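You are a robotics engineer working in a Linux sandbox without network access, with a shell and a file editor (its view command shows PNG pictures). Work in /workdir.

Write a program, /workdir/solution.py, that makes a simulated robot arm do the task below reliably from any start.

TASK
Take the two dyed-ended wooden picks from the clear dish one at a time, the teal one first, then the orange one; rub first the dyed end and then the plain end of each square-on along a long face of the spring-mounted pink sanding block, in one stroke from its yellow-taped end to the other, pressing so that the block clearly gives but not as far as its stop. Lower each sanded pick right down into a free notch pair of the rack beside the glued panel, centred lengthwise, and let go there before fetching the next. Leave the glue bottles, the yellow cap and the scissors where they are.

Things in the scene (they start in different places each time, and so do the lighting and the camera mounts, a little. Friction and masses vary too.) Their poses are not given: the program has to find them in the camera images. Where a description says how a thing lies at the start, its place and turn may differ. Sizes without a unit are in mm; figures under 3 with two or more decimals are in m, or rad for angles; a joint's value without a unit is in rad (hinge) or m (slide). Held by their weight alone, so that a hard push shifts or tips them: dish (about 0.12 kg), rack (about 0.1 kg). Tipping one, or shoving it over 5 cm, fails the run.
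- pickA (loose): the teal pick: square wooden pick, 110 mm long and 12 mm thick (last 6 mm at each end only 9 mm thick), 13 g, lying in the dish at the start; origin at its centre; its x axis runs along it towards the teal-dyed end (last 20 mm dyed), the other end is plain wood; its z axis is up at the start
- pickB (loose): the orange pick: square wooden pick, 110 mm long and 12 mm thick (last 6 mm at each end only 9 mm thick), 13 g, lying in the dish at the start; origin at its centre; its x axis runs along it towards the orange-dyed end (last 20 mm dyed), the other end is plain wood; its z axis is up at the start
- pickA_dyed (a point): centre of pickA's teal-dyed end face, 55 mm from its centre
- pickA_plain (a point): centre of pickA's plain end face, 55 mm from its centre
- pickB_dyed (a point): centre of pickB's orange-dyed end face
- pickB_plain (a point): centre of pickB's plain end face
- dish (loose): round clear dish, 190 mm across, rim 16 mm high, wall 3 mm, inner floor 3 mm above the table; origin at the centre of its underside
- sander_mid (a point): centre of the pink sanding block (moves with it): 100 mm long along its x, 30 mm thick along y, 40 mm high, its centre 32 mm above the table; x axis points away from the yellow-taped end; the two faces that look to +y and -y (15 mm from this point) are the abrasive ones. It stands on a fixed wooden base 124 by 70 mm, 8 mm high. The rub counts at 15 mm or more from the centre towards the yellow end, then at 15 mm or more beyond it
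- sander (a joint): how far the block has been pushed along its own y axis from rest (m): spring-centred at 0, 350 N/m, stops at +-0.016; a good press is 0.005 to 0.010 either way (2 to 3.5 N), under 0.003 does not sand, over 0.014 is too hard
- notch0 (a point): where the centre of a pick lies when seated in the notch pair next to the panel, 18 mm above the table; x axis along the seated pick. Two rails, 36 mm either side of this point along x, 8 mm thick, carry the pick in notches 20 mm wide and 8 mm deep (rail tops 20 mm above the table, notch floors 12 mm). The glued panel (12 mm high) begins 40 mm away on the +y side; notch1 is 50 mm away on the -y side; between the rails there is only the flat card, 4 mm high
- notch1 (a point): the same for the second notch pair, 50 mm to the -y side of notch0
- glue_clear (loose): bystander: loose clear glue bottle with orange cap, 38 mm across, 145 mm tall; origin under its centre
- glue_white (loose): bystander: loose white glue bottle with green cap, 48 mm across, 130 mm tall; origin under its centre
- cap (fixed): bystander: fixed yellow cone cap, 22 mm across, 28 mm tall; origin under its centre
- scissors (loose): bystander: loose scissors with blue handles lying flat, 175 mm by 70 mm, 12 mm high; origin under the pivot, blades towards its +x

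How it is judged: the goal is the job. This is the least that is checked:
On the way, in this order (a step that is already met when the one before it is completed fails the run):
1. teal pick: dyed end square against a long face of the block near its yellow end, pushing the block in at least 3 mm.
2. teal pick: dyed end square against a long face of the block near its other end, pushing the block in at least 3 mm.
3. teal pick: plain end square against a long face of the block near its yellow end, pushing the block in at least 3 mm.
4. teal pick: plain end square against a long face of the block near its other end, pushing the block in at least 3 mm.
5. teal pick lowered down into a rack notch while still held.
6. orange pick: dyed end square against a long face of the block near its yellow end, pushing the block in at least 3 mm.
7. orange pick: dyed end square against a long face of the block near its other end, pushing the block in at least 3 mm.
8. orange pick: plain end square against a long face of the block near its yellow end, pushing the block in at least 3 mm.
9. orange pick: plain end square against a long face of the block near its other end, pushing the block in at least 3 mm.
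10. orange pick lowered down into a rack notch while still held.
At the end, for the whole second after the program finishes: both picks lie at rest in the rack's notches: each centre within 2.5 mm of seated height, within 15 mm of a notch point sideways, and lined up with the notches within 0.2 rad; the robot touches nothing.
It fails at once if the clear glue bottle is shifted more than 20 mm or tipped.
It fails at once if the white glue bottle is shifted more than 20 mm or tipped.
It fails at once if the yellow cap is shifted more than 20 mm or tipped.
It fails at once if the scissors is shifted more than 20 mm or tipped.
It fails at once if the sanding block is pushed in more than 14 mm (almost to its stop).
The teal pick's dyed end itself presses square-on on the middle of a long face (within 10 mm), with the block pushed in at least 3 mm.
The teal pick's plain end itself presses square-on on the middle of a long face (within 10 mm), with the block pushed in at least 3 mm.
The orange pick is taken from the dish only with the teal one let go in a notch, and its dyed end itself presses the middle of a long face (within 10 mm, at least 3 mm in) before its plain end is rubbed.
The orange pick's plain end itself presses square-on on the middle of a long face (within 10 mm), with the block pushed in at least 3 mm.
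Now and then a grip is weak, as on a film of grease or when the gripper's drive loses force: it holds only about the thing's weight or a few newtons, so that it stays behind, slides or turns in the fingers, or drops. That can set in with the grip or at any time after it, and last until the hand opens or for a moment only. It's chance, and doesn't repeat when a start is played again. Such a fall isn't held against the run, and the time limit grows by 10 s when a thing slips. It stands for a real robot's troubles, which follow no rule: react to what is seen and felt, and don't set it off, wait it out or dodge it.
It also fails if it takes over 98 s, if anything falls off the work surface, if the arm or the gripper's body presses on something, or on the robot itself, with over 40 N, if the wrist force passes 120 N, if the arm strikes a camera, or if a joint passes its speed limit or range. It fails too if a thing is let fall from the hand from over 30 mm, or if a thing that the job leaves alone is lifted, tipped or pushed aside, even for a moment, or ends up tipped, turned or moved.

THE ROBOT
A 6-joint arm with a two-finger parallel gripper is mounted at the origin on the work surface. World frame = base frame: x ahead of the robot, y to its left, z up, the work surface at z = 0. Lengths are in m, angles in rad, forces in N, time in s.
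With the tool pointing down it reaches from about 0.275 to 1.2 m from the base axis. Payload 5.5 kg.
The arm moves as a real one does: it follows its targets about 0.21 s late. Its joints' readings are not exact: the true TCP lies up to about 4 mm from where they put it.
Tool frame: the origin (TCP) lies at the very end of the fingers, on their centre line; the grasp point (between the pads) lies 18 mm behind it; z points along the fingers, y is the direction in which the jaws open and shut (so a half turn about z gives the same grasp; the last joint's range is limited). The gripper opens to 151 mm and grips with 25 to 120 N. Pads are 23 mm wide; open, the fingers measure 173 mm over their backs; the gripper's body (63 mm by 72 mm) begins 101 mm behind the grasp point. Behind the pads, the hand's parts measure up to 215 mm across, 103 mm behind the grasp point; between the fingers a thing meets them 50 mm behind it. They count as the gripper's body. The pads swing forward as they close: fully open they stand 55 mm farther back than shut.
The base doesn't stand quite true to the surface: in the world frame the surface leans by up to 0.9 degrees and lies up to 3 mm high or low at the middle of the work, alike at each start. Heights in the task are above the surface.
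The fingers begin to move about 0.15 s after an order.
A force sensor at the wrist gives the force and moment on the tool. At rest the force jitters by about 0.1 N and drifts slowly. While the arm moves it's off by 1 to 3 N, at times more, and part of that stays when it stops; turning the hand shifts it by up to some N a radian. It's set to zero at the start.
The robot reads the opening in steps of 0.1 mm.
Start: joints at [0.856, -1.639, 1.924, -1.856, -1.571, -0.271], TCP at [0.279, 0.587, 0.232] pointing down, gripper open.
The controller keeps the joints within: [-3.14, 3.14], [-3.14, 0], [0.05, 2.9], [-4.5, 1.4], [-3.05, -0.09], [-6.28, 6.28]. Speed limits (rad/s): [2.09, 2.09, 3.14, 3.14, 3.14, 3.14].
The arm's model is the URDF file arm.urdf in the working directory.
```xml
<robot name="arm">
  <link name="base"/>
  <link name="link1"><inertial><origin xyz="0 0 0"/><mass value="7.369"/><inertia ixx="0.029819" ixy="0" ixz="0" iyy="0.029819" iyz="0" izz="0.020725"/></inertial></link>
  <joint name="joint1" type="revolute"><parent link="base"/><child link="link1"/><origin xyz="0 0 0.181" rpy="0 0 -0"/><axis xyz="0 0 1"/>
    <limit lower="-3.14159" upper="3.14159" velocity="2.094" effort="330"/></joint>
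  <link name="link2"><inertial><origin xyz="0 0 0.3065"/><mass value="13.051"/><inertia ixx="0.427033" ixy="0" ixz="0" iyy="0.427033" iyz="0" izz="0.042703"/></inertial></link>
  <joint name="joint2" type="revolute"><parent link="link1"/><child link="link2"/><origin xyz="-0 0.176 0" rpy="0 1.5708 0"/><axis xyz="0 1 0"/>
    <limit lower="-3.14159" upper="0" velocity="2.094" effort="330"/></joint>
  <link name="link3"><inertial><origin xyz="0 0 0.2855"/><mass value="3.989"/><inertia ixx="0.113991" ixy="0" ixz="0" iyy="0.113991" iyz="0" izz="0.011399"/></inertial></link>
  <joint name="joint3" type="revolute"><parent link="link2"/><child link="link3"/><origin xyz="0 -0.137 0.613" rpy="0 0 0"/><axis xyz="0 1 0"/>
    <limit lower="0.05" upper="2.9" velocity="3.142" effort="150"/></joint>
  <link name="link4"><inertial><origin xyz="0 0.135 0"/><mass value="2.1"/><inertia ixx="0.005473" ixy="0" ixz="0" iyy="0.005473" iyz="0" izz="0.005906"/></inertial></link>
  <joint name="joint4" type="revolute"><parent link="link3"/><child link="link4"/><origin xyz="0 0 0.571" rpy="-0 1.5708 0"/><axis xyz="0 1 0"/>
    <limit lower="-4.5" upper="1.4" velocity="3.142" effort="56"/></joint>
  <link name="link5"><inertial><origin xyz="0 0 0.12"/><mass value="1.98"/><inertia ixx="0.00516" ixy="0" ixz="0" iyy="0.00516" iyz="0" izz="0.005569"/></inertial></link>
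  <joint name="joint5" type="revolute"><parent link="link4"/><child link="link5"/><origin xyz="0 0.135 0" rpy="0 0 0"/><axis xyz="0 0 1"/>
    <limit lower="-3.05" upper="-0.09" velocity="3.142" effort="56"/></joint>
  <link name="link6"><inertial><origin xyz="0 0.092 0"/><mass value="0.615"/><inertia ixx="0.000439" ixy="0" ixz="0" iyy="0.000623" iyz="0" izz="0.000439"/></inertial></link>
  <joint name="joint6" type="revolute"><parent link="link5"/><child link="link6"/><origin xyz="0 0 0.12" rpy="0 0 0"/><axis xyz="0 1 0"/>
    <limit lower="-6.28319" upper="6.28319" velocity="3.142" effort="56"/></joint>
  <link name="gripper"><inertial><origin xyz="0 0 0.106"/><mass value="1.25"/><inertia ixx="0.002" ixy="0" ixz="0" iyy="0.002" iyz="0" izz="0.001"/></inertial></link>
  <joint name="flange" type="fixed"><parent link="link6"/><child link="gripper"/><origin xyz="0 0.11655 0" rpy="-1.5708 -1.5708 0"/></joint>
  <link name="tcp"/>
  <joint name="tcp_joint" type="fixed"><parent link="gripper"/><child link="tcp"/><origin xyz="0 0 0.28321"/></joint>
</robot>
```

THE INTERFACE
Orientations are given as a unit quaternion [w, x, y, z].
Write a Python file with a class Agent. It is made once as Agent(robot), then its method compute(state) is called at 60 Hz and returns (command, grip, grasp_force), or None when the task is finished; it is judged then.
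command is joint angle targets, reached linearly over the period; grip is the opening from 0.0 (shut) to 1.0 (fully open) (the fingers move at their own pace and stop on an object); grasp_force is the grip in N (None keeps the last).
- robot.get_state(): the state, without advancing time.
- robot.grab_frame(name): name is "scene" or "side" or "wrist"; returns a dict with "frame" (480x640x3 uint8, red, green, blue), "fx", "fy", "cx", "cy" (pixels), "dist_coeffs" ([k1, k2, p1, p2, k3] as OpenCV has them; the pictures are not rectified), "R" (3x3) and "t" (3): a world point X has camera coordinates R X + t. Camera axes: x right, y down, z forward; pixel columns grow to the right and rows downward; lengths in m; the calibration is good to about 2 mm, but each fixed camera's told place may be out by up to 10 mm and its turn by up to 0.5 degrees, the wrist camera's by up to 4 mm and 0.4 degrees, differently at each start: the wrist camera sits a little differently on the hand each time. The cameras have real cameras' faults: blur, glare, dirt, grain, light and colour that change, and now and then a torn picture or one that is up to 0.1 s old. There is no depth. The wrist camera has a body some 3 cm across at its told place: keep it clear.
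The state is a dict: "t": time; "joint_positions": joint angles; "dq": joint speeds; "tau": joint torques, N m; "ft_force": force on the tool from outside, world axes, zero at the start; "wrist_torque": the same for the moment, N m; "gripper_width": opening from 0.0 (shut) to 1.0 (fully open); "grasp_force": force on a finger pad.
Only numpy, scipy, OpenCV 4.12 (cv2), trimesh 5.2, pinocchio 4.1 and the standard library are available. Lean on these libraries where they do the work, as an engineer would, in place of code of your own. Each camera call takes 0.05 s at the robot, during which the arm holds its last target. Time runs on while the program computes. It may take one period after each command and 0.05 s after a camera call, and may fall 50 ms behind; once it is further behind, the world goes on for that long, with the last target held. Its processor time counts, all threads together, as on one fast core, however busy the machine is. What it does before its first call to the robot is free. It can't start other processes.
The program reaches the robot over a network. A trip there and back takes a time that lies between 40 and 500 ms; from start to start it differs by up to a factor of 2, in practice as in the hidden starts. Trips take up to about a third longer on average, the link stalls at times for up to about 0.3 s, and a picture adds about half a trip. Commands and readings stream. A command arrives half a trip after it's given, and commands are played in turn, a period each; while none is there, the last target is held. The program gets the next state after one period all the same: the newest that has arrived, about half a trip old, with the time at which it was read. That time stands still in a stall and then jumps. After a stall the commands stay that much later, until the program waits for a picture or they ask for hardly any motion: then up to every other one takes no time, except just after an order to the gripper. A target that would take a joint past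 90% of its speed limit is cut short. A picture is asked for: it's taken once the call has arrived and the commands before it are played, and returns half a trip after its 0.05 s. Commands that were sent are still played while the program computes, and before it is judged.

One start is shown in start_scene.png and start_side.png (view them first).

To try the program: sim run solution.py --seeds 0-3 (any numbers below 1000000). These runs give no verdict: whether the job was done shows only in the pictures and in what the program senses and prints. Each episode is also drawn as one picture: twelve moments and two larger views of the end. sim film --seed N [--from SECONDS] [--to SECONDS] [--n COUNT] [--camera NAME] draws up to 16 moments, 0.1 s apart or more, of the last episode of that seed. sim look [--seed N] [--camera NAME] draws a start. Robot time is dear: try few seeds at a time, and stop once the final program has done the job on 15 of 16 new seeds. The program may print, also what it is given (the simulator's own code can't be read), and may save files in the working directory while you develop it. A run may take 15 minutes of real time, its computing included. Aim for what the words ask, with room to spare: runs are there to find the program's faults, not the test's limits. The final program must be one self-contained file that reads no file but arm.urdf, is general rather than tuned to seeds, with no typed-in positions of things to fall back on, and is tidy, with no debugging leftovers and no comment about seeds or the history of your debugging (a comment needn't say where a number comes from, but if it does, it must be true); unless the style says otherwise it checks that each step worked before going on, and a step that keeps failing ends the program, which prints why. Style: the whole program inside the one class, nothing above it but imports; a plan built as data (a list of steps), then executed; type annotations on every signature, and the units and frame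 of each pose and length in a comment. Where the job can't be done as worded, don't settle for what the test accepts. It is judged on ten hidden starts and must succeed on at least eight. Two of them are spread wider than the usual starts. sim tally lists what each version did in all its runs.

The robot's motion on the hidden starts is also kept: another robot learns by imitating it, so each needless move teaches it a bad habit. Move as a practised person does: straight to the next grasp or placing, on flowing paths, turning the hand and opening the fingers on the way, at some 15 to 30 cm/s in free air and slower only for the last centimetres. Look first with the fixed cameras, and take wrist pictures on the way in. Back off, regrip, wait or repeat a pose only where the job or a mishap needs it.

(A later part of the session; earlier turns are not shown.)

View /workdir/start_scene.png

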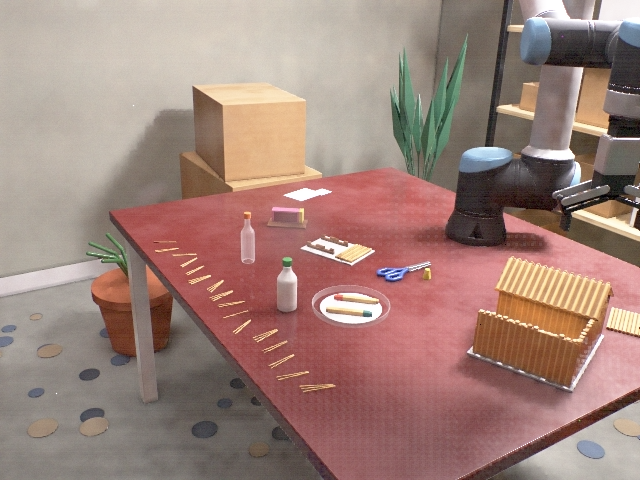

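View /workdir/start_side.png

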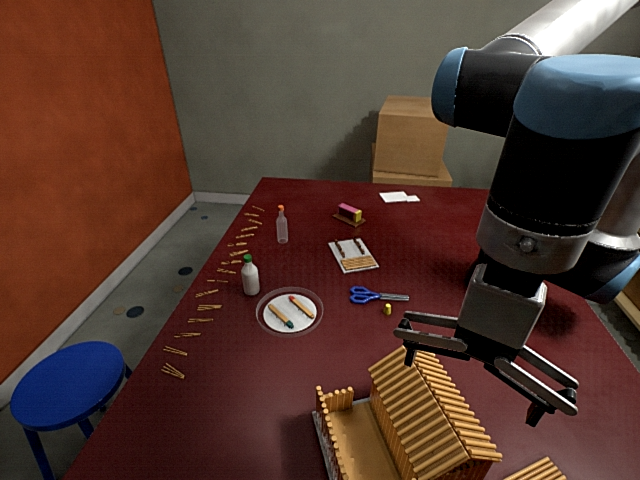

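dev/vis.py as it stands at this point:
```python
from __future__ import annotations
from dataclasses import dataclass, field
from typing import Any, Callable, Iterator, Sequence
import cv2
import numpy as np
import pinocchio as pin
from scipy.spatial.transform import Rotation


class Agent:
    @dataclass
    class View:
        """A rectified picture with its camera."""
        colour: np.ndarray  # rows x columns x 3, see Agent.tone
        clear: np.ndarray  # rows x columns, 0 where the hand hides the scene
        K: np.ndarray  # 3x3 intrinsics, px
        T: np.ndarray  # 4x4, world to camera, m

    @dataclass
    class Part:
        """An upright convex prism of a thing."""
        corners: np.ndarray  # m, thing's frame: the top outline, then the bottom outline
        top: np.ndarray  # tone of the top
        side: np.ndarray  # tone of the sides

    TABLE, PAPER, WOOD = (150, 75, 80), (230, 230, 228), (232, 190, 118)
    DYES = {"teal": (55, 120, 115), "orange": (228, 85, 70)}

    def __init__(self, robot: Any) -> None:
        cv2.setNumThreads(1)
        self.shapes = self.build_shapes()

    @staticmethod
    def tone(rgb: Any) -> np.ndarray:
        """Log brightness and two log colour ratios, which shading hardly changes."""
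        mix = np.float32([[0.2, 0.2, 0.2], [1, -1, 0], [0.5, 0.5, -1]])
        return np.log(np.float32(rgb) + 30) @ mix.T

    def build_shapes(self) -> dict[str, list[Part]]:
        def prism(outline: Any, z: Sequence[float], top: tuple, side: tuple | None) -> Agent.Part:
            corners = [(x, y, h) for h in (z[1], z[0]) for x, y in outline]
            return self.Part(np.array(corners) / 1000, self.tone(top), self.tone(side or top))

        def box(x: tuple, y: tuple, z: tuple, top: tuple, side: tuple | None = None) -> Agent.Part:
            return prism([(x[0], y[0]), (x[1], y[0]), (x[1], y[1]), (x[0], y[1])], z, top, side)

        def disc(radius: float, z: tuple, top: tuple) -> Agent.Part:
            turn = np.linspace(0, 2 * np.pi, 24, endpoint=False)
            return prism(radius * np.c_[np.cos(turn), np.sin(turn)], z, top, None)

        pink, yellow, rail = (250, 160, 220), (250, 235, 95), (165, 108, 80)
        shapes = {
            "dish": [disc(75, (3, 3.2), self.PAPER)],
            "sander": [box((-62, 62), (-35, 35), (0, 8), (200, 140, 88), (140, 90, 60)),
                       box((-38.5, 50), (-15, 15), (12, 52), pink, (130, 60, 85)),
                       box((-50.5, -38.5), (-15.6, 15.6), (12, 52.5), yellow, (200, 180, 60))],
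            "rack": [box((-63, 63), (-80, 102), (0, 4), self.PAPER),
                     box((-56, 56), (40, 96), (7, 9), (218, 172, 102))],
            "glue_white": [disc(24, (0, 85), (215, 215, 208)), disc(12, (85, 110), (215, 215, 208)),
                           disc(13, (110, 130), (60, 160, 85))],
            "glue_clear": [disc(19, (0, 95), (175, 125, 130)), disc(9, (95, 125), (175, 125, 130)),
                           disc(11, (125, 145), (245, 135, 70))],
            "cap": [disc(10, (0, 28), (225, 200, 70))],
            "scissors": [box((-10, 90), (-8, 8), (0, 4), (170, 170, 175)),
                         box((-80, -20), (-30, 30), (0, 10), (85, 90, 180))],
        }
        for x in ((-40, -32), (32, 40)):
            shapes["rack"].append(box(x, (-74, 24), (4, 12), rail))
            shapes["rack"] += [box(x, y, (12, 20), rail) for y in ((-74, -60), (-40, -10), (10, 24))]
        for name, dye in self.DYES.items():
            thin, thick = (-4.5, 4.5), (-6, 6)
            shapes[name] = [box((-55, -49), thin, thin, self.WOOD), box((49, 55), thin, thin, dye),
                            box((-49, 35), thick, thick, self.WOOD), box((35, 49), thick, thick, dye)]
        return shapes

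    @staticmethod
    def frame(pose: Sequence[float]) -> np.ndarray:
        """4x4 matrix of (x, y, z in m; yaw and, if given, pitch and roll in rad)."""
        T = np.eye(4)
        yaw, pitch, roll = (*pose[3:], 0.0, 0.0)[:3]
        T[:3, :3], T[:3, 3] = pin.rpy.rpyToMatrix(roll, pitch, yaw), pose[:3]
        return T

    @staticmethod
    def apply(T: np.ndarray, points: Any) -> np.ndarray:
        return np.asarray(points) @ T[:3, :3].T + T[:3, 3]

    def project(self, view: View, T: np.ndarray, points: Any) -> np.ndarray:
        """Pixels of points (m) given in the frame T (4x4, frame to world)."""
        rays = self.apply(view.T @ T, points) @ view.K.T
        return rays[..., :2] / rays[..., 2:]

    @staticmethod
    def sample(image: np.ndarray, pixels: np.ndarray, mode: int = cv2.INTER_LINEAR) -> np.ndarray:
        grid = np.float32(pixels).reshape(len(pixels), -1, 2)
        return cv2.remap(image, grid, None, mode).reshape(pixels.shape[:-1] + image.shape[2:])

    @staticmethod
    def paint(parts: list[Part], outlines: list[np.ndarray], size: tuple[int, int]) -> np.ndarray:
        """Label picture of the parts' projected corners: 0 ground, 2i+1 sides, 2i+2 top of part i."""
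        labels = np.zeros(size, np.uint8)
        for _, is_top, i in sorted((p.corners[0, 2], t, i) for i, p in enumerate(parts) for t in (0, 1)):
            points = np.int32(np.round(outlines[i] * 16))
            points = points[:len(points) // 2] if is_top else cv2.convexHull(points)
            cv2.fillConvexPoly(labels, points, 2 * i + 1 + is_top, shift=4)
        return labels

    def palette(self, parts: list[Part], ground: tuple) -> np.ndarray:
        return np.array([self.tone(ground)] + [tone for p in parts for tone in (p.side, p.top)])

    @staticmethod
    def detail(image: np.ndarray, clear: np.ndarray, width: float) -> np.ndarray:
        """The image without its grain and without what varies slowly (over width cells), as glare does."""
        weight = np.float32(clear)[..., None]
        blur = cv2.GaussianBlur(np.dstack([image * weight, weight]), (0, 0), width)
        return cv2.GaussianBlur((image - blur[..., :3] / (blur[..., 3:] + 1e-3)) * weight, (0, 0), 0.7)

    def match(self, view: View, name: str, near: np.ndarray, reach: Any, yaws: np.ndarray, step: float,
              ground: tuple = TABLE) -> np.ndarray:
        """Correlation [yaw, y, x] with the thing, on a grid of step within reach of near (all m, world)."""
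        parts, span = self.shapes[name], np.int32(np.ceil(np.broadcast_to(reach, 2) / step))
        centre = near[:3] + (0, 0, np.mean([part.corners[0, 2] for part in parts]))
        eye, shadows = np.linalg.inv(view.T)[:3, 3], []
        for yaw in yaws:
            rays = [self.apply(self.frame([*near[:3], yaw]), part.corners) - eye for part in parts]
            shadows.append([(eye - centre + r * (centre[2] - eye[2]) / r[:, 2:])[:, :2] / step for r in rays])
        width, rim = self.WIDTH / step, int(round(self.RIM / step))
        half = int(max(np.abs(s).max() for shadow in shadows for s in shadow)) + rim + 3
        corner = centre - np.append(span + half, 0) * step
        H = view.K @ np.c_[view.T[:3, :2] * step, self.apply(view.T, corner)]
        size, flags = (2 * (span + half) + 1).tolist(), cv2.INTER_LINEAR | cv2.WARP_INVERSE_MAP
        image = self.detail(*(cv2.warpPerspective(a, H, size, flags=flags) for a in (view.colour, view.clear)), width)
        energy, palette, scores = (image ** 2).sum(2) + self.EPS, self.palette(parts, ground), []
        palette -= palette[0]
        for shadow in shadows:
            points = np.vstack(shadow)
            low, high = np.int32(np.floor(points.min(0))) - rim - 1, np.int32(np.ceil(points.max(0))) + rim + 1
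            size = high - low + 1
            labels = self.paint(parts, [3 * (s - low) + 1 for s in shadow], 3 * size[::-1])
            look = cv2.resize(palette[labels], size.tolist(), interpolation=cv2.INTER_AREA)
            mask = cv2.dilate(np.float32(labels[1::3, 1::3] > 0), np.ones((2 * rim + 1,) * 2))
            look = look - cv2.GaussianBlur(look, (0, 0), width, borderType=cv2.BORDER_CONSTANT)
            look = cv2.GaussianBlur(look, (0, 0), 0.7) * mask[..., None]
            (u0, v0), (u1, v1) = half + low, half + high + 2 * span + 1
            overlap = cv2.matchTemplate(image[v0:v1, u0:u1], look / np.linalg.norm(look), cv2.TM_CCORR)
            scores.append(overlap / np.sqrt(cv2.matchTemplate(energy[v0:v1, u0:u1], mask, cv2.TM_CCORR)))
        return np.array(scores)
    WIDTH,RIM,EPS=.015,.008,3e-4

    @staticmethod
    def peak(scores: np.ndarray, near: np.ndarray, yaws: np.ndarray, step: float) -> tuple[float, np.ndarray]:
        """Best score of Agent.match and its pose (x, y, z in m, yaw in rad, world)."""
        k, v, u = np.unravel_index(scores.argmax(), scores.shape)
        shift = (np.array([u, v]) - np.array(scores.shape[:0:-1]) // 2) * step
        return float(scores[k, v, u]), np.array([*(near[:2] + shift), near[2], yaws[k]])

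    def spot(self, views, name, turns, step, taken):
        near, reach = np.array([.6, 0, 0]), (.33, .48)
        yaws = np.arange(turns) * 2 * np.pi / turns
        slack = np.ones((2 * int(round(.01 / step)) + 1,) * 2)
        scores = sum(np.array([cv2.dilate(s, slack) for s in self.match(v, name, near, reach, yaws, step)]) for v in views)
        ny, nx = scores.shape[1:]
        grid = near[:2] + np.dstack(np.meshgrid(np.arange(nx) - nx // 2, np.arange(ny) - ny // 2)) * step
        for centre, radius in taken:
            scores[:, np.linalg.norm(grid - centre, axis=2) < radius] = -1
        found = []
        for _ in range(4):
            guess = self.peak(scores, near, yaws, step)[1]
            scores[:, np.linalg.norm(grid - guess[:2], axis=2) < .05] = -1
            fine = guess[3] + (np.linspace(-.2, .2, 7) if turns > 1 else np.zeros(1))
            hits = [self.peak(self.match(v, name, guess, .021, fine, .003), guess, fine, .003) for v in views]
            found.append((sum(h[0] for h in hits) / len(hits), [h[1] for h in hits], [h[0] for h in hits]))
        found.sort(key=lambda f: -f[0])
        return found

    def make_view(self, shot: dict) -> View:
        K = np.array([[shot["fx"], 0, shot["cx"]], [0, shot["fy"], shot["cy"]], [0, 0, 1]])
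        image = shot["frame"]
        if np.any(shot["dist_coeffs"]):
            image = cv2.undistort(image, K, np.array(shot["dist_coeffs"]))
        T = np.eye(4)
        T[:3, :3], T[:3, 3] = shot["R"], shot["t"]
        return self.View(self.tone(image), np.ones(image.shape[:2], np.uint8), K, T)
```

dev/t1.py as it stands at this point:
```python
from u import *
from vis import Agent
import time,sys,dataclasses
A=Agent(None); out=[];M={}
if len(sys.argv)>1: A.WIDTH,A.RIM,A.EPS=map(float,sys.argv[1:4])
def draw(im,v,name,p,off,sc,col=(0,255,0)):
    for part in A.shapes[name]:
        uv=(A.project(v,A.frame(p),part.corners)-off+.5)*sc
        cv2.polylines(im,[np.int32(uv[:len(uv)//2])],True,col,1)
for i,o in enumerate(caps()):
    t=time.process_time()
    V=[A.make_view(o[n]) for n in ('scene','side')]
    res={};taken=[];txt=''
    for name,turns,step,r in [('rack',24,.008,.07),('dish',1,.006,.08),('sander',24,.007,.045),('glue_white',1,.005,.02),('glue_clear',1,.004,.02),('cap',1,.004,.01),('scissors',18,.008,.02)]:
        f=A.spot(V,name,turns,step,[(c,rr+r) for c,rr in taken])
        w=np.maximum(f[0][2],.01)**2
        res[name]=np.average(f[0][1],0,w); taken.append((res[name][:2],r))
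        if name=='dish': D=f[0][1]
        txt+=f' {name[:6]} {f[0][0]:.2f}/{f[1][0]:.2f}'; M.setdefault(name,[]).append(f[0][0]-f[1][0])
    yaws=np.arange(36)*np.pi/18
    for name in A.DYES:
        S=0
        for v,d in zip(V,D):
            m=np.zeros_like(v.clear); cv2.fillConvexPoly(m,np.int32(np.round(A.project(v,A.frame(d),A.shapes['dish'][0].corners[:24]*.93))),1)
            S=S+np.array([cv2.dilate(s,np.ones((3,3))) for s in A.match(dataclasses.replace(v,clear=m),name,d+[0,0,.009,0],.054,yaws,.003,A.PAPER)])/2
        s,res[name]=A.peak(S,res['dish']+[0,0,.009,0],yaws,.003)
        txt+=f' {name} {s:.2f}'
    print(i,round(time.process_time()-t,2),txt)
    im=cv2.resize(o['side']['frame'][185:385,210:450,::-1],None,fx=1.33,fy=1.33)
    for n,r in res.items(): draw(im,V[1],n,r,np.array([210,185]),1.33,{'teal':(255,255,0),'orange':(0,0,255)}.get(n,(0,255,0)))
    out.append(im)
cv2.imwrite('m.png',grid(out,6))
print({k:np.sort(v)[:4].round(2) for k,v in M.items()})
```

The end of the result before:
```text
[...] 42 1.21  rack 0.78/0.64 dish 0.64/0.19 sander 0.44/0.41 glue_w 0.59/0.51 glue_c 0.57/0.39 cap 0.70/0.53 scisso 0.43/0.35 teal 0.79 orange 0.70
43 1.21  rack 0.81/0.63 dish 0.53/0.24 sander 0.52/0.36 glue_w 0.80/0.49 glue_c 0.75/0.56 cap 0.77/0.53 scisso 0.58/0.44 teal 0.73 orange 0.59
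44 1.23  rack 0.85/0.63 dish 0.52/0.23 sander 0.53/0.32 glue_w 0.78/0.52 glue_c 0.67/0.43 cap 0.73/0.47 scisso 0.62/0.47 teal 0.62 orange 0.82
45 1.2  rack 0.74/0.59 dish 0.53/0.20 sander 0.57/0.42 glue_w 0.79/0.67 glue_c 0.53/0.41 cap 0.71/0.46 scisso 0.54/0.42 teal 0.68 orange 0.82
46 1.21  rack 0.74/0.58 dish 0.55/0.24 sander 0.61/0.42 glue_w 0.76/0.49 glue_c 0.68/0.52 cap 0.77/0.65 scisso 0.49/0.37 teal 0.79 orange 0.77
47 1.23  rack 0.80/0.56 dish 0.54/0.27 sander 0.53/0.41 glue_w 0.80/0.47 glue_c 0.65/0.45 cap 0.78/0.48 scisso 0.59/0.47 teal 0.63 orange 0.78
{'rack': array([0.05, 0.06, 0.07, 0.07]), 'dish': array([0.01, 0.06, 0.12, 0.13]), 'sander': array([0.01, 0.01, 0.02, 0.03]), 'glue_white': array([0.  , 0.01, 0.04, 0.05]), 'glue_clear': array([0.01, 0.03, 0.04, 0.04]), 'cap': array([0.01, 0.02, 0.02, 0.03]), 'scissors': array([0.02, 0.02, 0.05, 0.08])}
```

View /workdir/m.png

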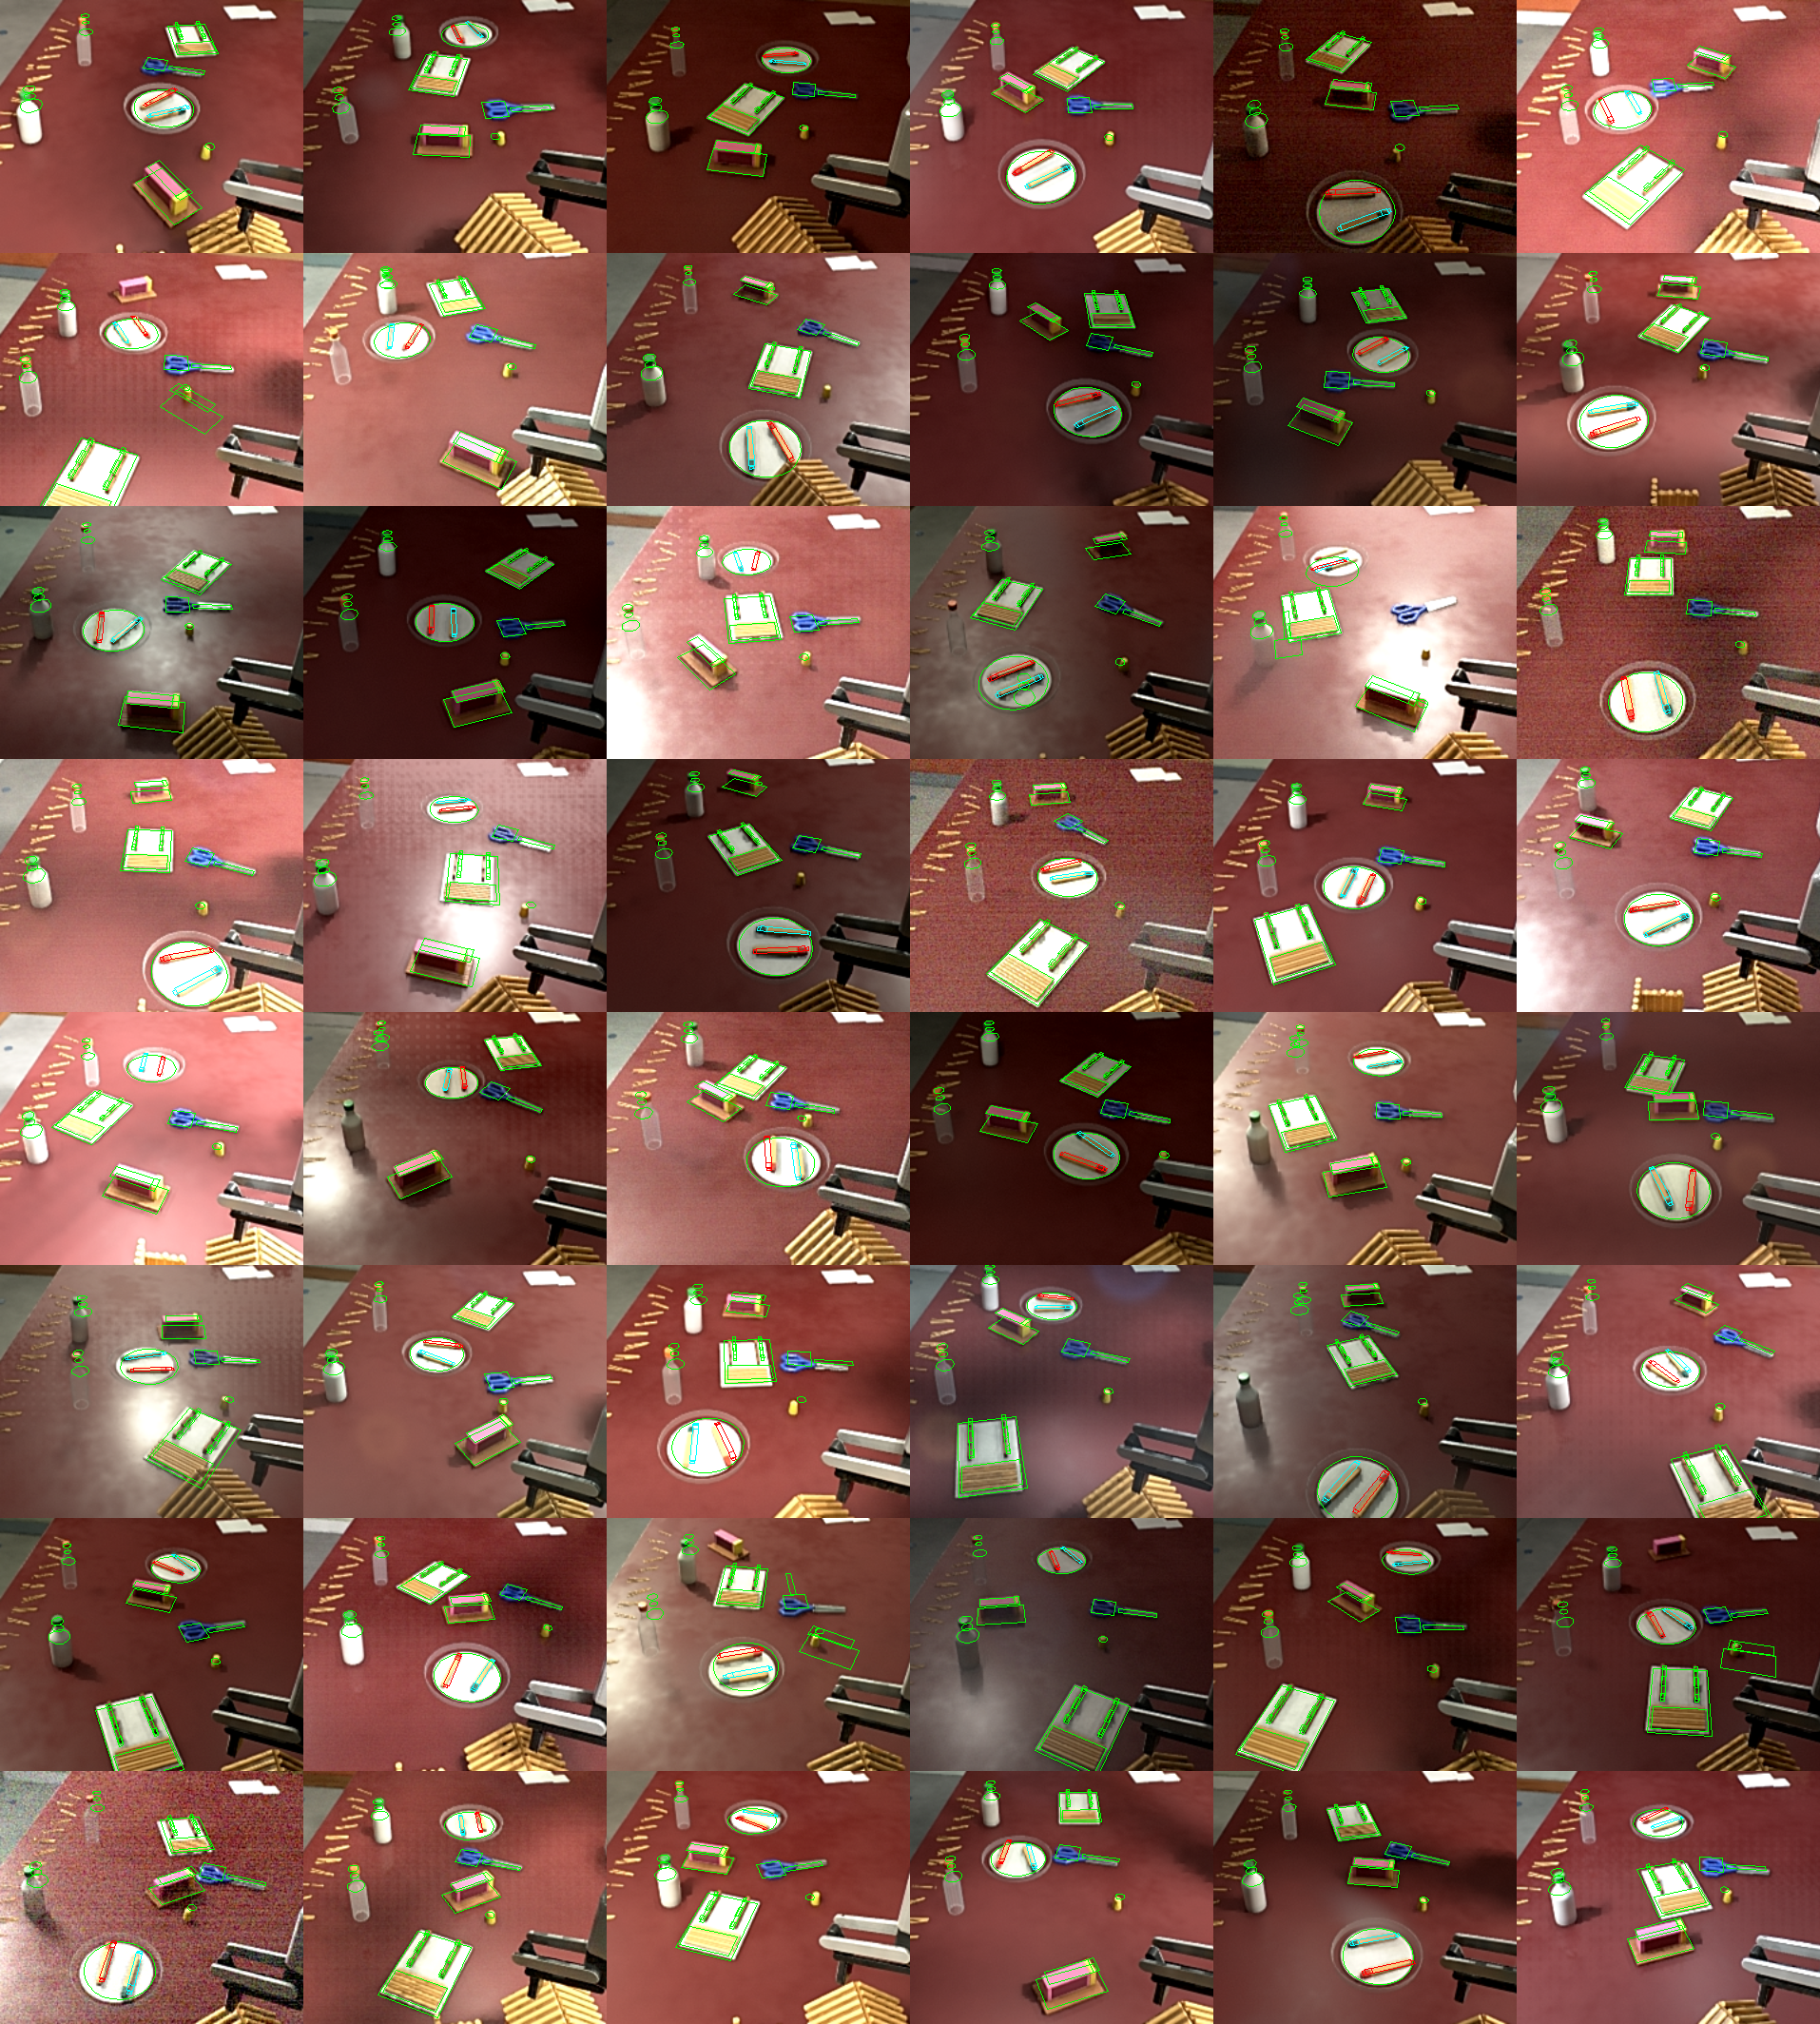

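```bash
cd /workdir; python - <<'E'
s=open('dev/vis.py').read()
a=s.index('    def spot'); b=s.index('    def make_view')
s=s[:a]+'''    def hue_map(self, view: View, name: str, near: np.ndarray, reach: Any, step: float) -> np.ndarray:
        """How far the thing's own hue stands out, laid out as by Agent.match."""
        height, size, tests = self.HUES[name]
        span = np.int32(np.ceil(np.array(reach) / step))
        corner = np.append(near[:2] - span * step, height)
        H = view.K @ np.c_[view.T[:3, :2] * step, self.apply(view.T, corner)]
        image = cv2.warpPerspective(cv2.blur(view.colour, (2, 2)), H, (2 * span + 1).tolist(), flags=cv2.INTER_LINEAR | cv2.WARP_INVERSE_MAP, borderMode=cv2.BORDER_REPLICATE)
        image = cv2.GaussianBlur(image, (0, 0), 1.0)
        hue = (image[..., 1:] @ np.float32(tests).T).min(2)
        hue = np.maximum(hue - np.maximum(cv2.blur(hue, (25, 25)), 0), 0)
        hue = cv2.GaussianBlur(hue, (0, 0), size / step)
        return (hue / (hue.max() + 0.02))[None]
    HUES = {"sander": (.052, .014, [(1, 0), (.5, -1)]), "glue_white": (.12, .006, [(-1, 0), (-.5, 1)]),
            "glue_clear": (.135, .006, [(1, 0), (-.5, 1)]), "cap": (.016, .006, [(-1.7, 1), (-.5, 1)]),
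            "scissors": (.008, .015, [(-.5, -1), (.5, -1)])}

    def spot(self, views, name, turns, step, taken):
        near, reach = np.array([.6, 0, 0]), (.33, .48)
        yaws = np.arange(turns) * 2 * np.pi / turns
        slack = np.ones((2 * int(round(.01 / step)) + 1,) * 2)
        maps = [self.hue_map(v, name, near, reach, step) if name in self.HUES else self.match(v, name, near, reach, yaws, step) for v in views]
        scores = sum(np.array([cv2.dilate(s, slack) + .1 * s for s in m]) for m in maps) / 2
        ny, nx = scores.shape[1:]
        grid = near[:2] + np.dstack(np.meshgrid(np.arange(nx) - nx // 2, np.arange(ny) - ny // 2)) * step
        for centre, radius in taken:
            scores[:, np.linalg.norm(grid - centre, axis=2) < radius] = -1
        found = []
        for _ in range(3):
            hint, guess = self.peak(scores, near, yaws, step)
            scores[:, np.linalg.norm(grid - guess[:2], axis=2) < .05] = -1
            if turns > 1 and name in self.HUES:
                guess = self.peak(sum(self.match(v, name, guess, .06 if name=='scissors' else .025, yaws, .006) for v in views), guess, yaws, .006)[1]
            fine = guess[3] + (np.linspace(-.2, .2, 7) if turns > 1 else np.zeros(1))
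            hits = [self.peak(self.match(v, name, guess, .018, fine, .003), guess, fine, .003) for v in views]
            found.append((hint / 2 + sum(h[0] for h in hits) / len(hits), [h[1] for h in hits], [h[0] for h in hits]))
        found.sort(key=lambda f: -f[0])
        return found

'''+s[b:]
s=s.replace('''[disc(75, (3, 3.2), self.PAPER)]''','''[disc(75, (3, 3.2), self.PAPER)]''')
open('dev/vis.py','w').write(s)
s=open('dev/t1.py').read()
s=s.replace("('sander',24,.007,.045),('glue_white',1,.005,.02)","('sander',24,.004,.045),('glue_white',1,.004,.02)").replace("18,.008","18,.004").replace("    print(i,round","    if i in (6,15,16,19,25,28,34,38,41): print(i,round")
s=s.replace("print({k:np.sort(v)[:4].round(2)","print({k:[(int(j),round(v[j],2)) for j in np.argsort(v)[:4]]")
open('dev/t1.py','w').write(s)
E
OMP_NUM_THREADS=1 python dev/t1.py
```

View /workdir/m.png

```text
6 1.04  rack 1.19/1.02 dish 0.81/0.37 sander 0.77/0.72 glue_w 1.30/0.17 glue_c 1.18/0.47 cap 1.00/0.54 scisso 1.06/0.80 teal 0.57 orange 0.75
15 1.03  rack 0.99/0.81 dish 0.74/0.36 sander 0.85/0.67 glue_w 1.02/0.28 glue_c 0.54/0.54 cap 1.22/0.45 scisso 1.08/0.83 teal 0.65 orange 0.71
16 0.96  rack 0.79/0.71 dish 0.37/0.36 sander 0.61/0.36 glue_w 0.62/0.32 glue_c 0.59/0.45 cap 0.74/0.68 scisso 0.66/0.45 teal 0.33 orange 0.35
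19 0.95  rack 0.99/0.90 dish 0.47/0.39 sander 0.83/0.75 glue_w 1.01/0.14 glue_c 0.65/0.43 cap 0.82/0.46 scisso 0.94/0.72 teal 0.46 orange 0.59
25 0.99  rack 1.17/0.93 dish 0.93/0.35 sander 0.97/0.74 glue_w 0.92/0.18 glue_c 0.97/0.78 cap 1.07/0.41 scisso 1.08/0.83 teal 0.65 orange 0.82
28 1.0  rack 1.07/0.93 dish 0.68/0.37 sander 0.90/0.74 glue_w 0.89/0.30 glue_c 1.06/0.50 cap 1.00/0.43 scisso 1.07/0.79 teal 0.57 orange 0.64
34 1.1  rack 1.17/0.85 dish 0.94/0.35 sander 0.98/0.83 glue_w 0.86/0.25 glue_c 0.88/0.56 cap 1.10/0.49 scisso 0.93/0.85 teal 0.73 orange 0.78
38 1.14  rack 0.96/0.86 dish 0.79/0.32 sander 0.81/0.70 glue_w 0.91/0.62 glue_c 0.71/0.52 cap 1.15/0.85 scisso 0.80/0.56 teal 0.70 orange 0.69
41 1.13  rack 1.18/0.91 dish 0.84/0.33 sander 0.79/0.64 glue_w 1.26/0.60 glue_c 0.95/0.47 cap 1.22/0.43 scisso 1.09/0.87 teal 0.72 orange 0.77
{'rack': [(8, 0.06), (26, 0.07), (32, 0.07), (16, 0.08)], 'dish': [(16, 0.01), (19, 0.08), (8, 0.18), (30, 0.19)], 'sander': [(42, 0.01), (32, 0.02), (45, 0.02), (5, 0.05)], 'glue_white': [(38, 0.3), (16, 0.3), (32, 0.55), (35, 0.56)], 'glue_clear': [(15, 0.0), (16, 0.13), (38, 0.19), (25, 0.2)], 'cap': [(21, 0.04), (20, 0.06), (16, 0.06), (26, 0.07)], 'scissors': [(4, 0.04), (40, 0.06), (45, 0.07), (34, 0.07)]}
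```

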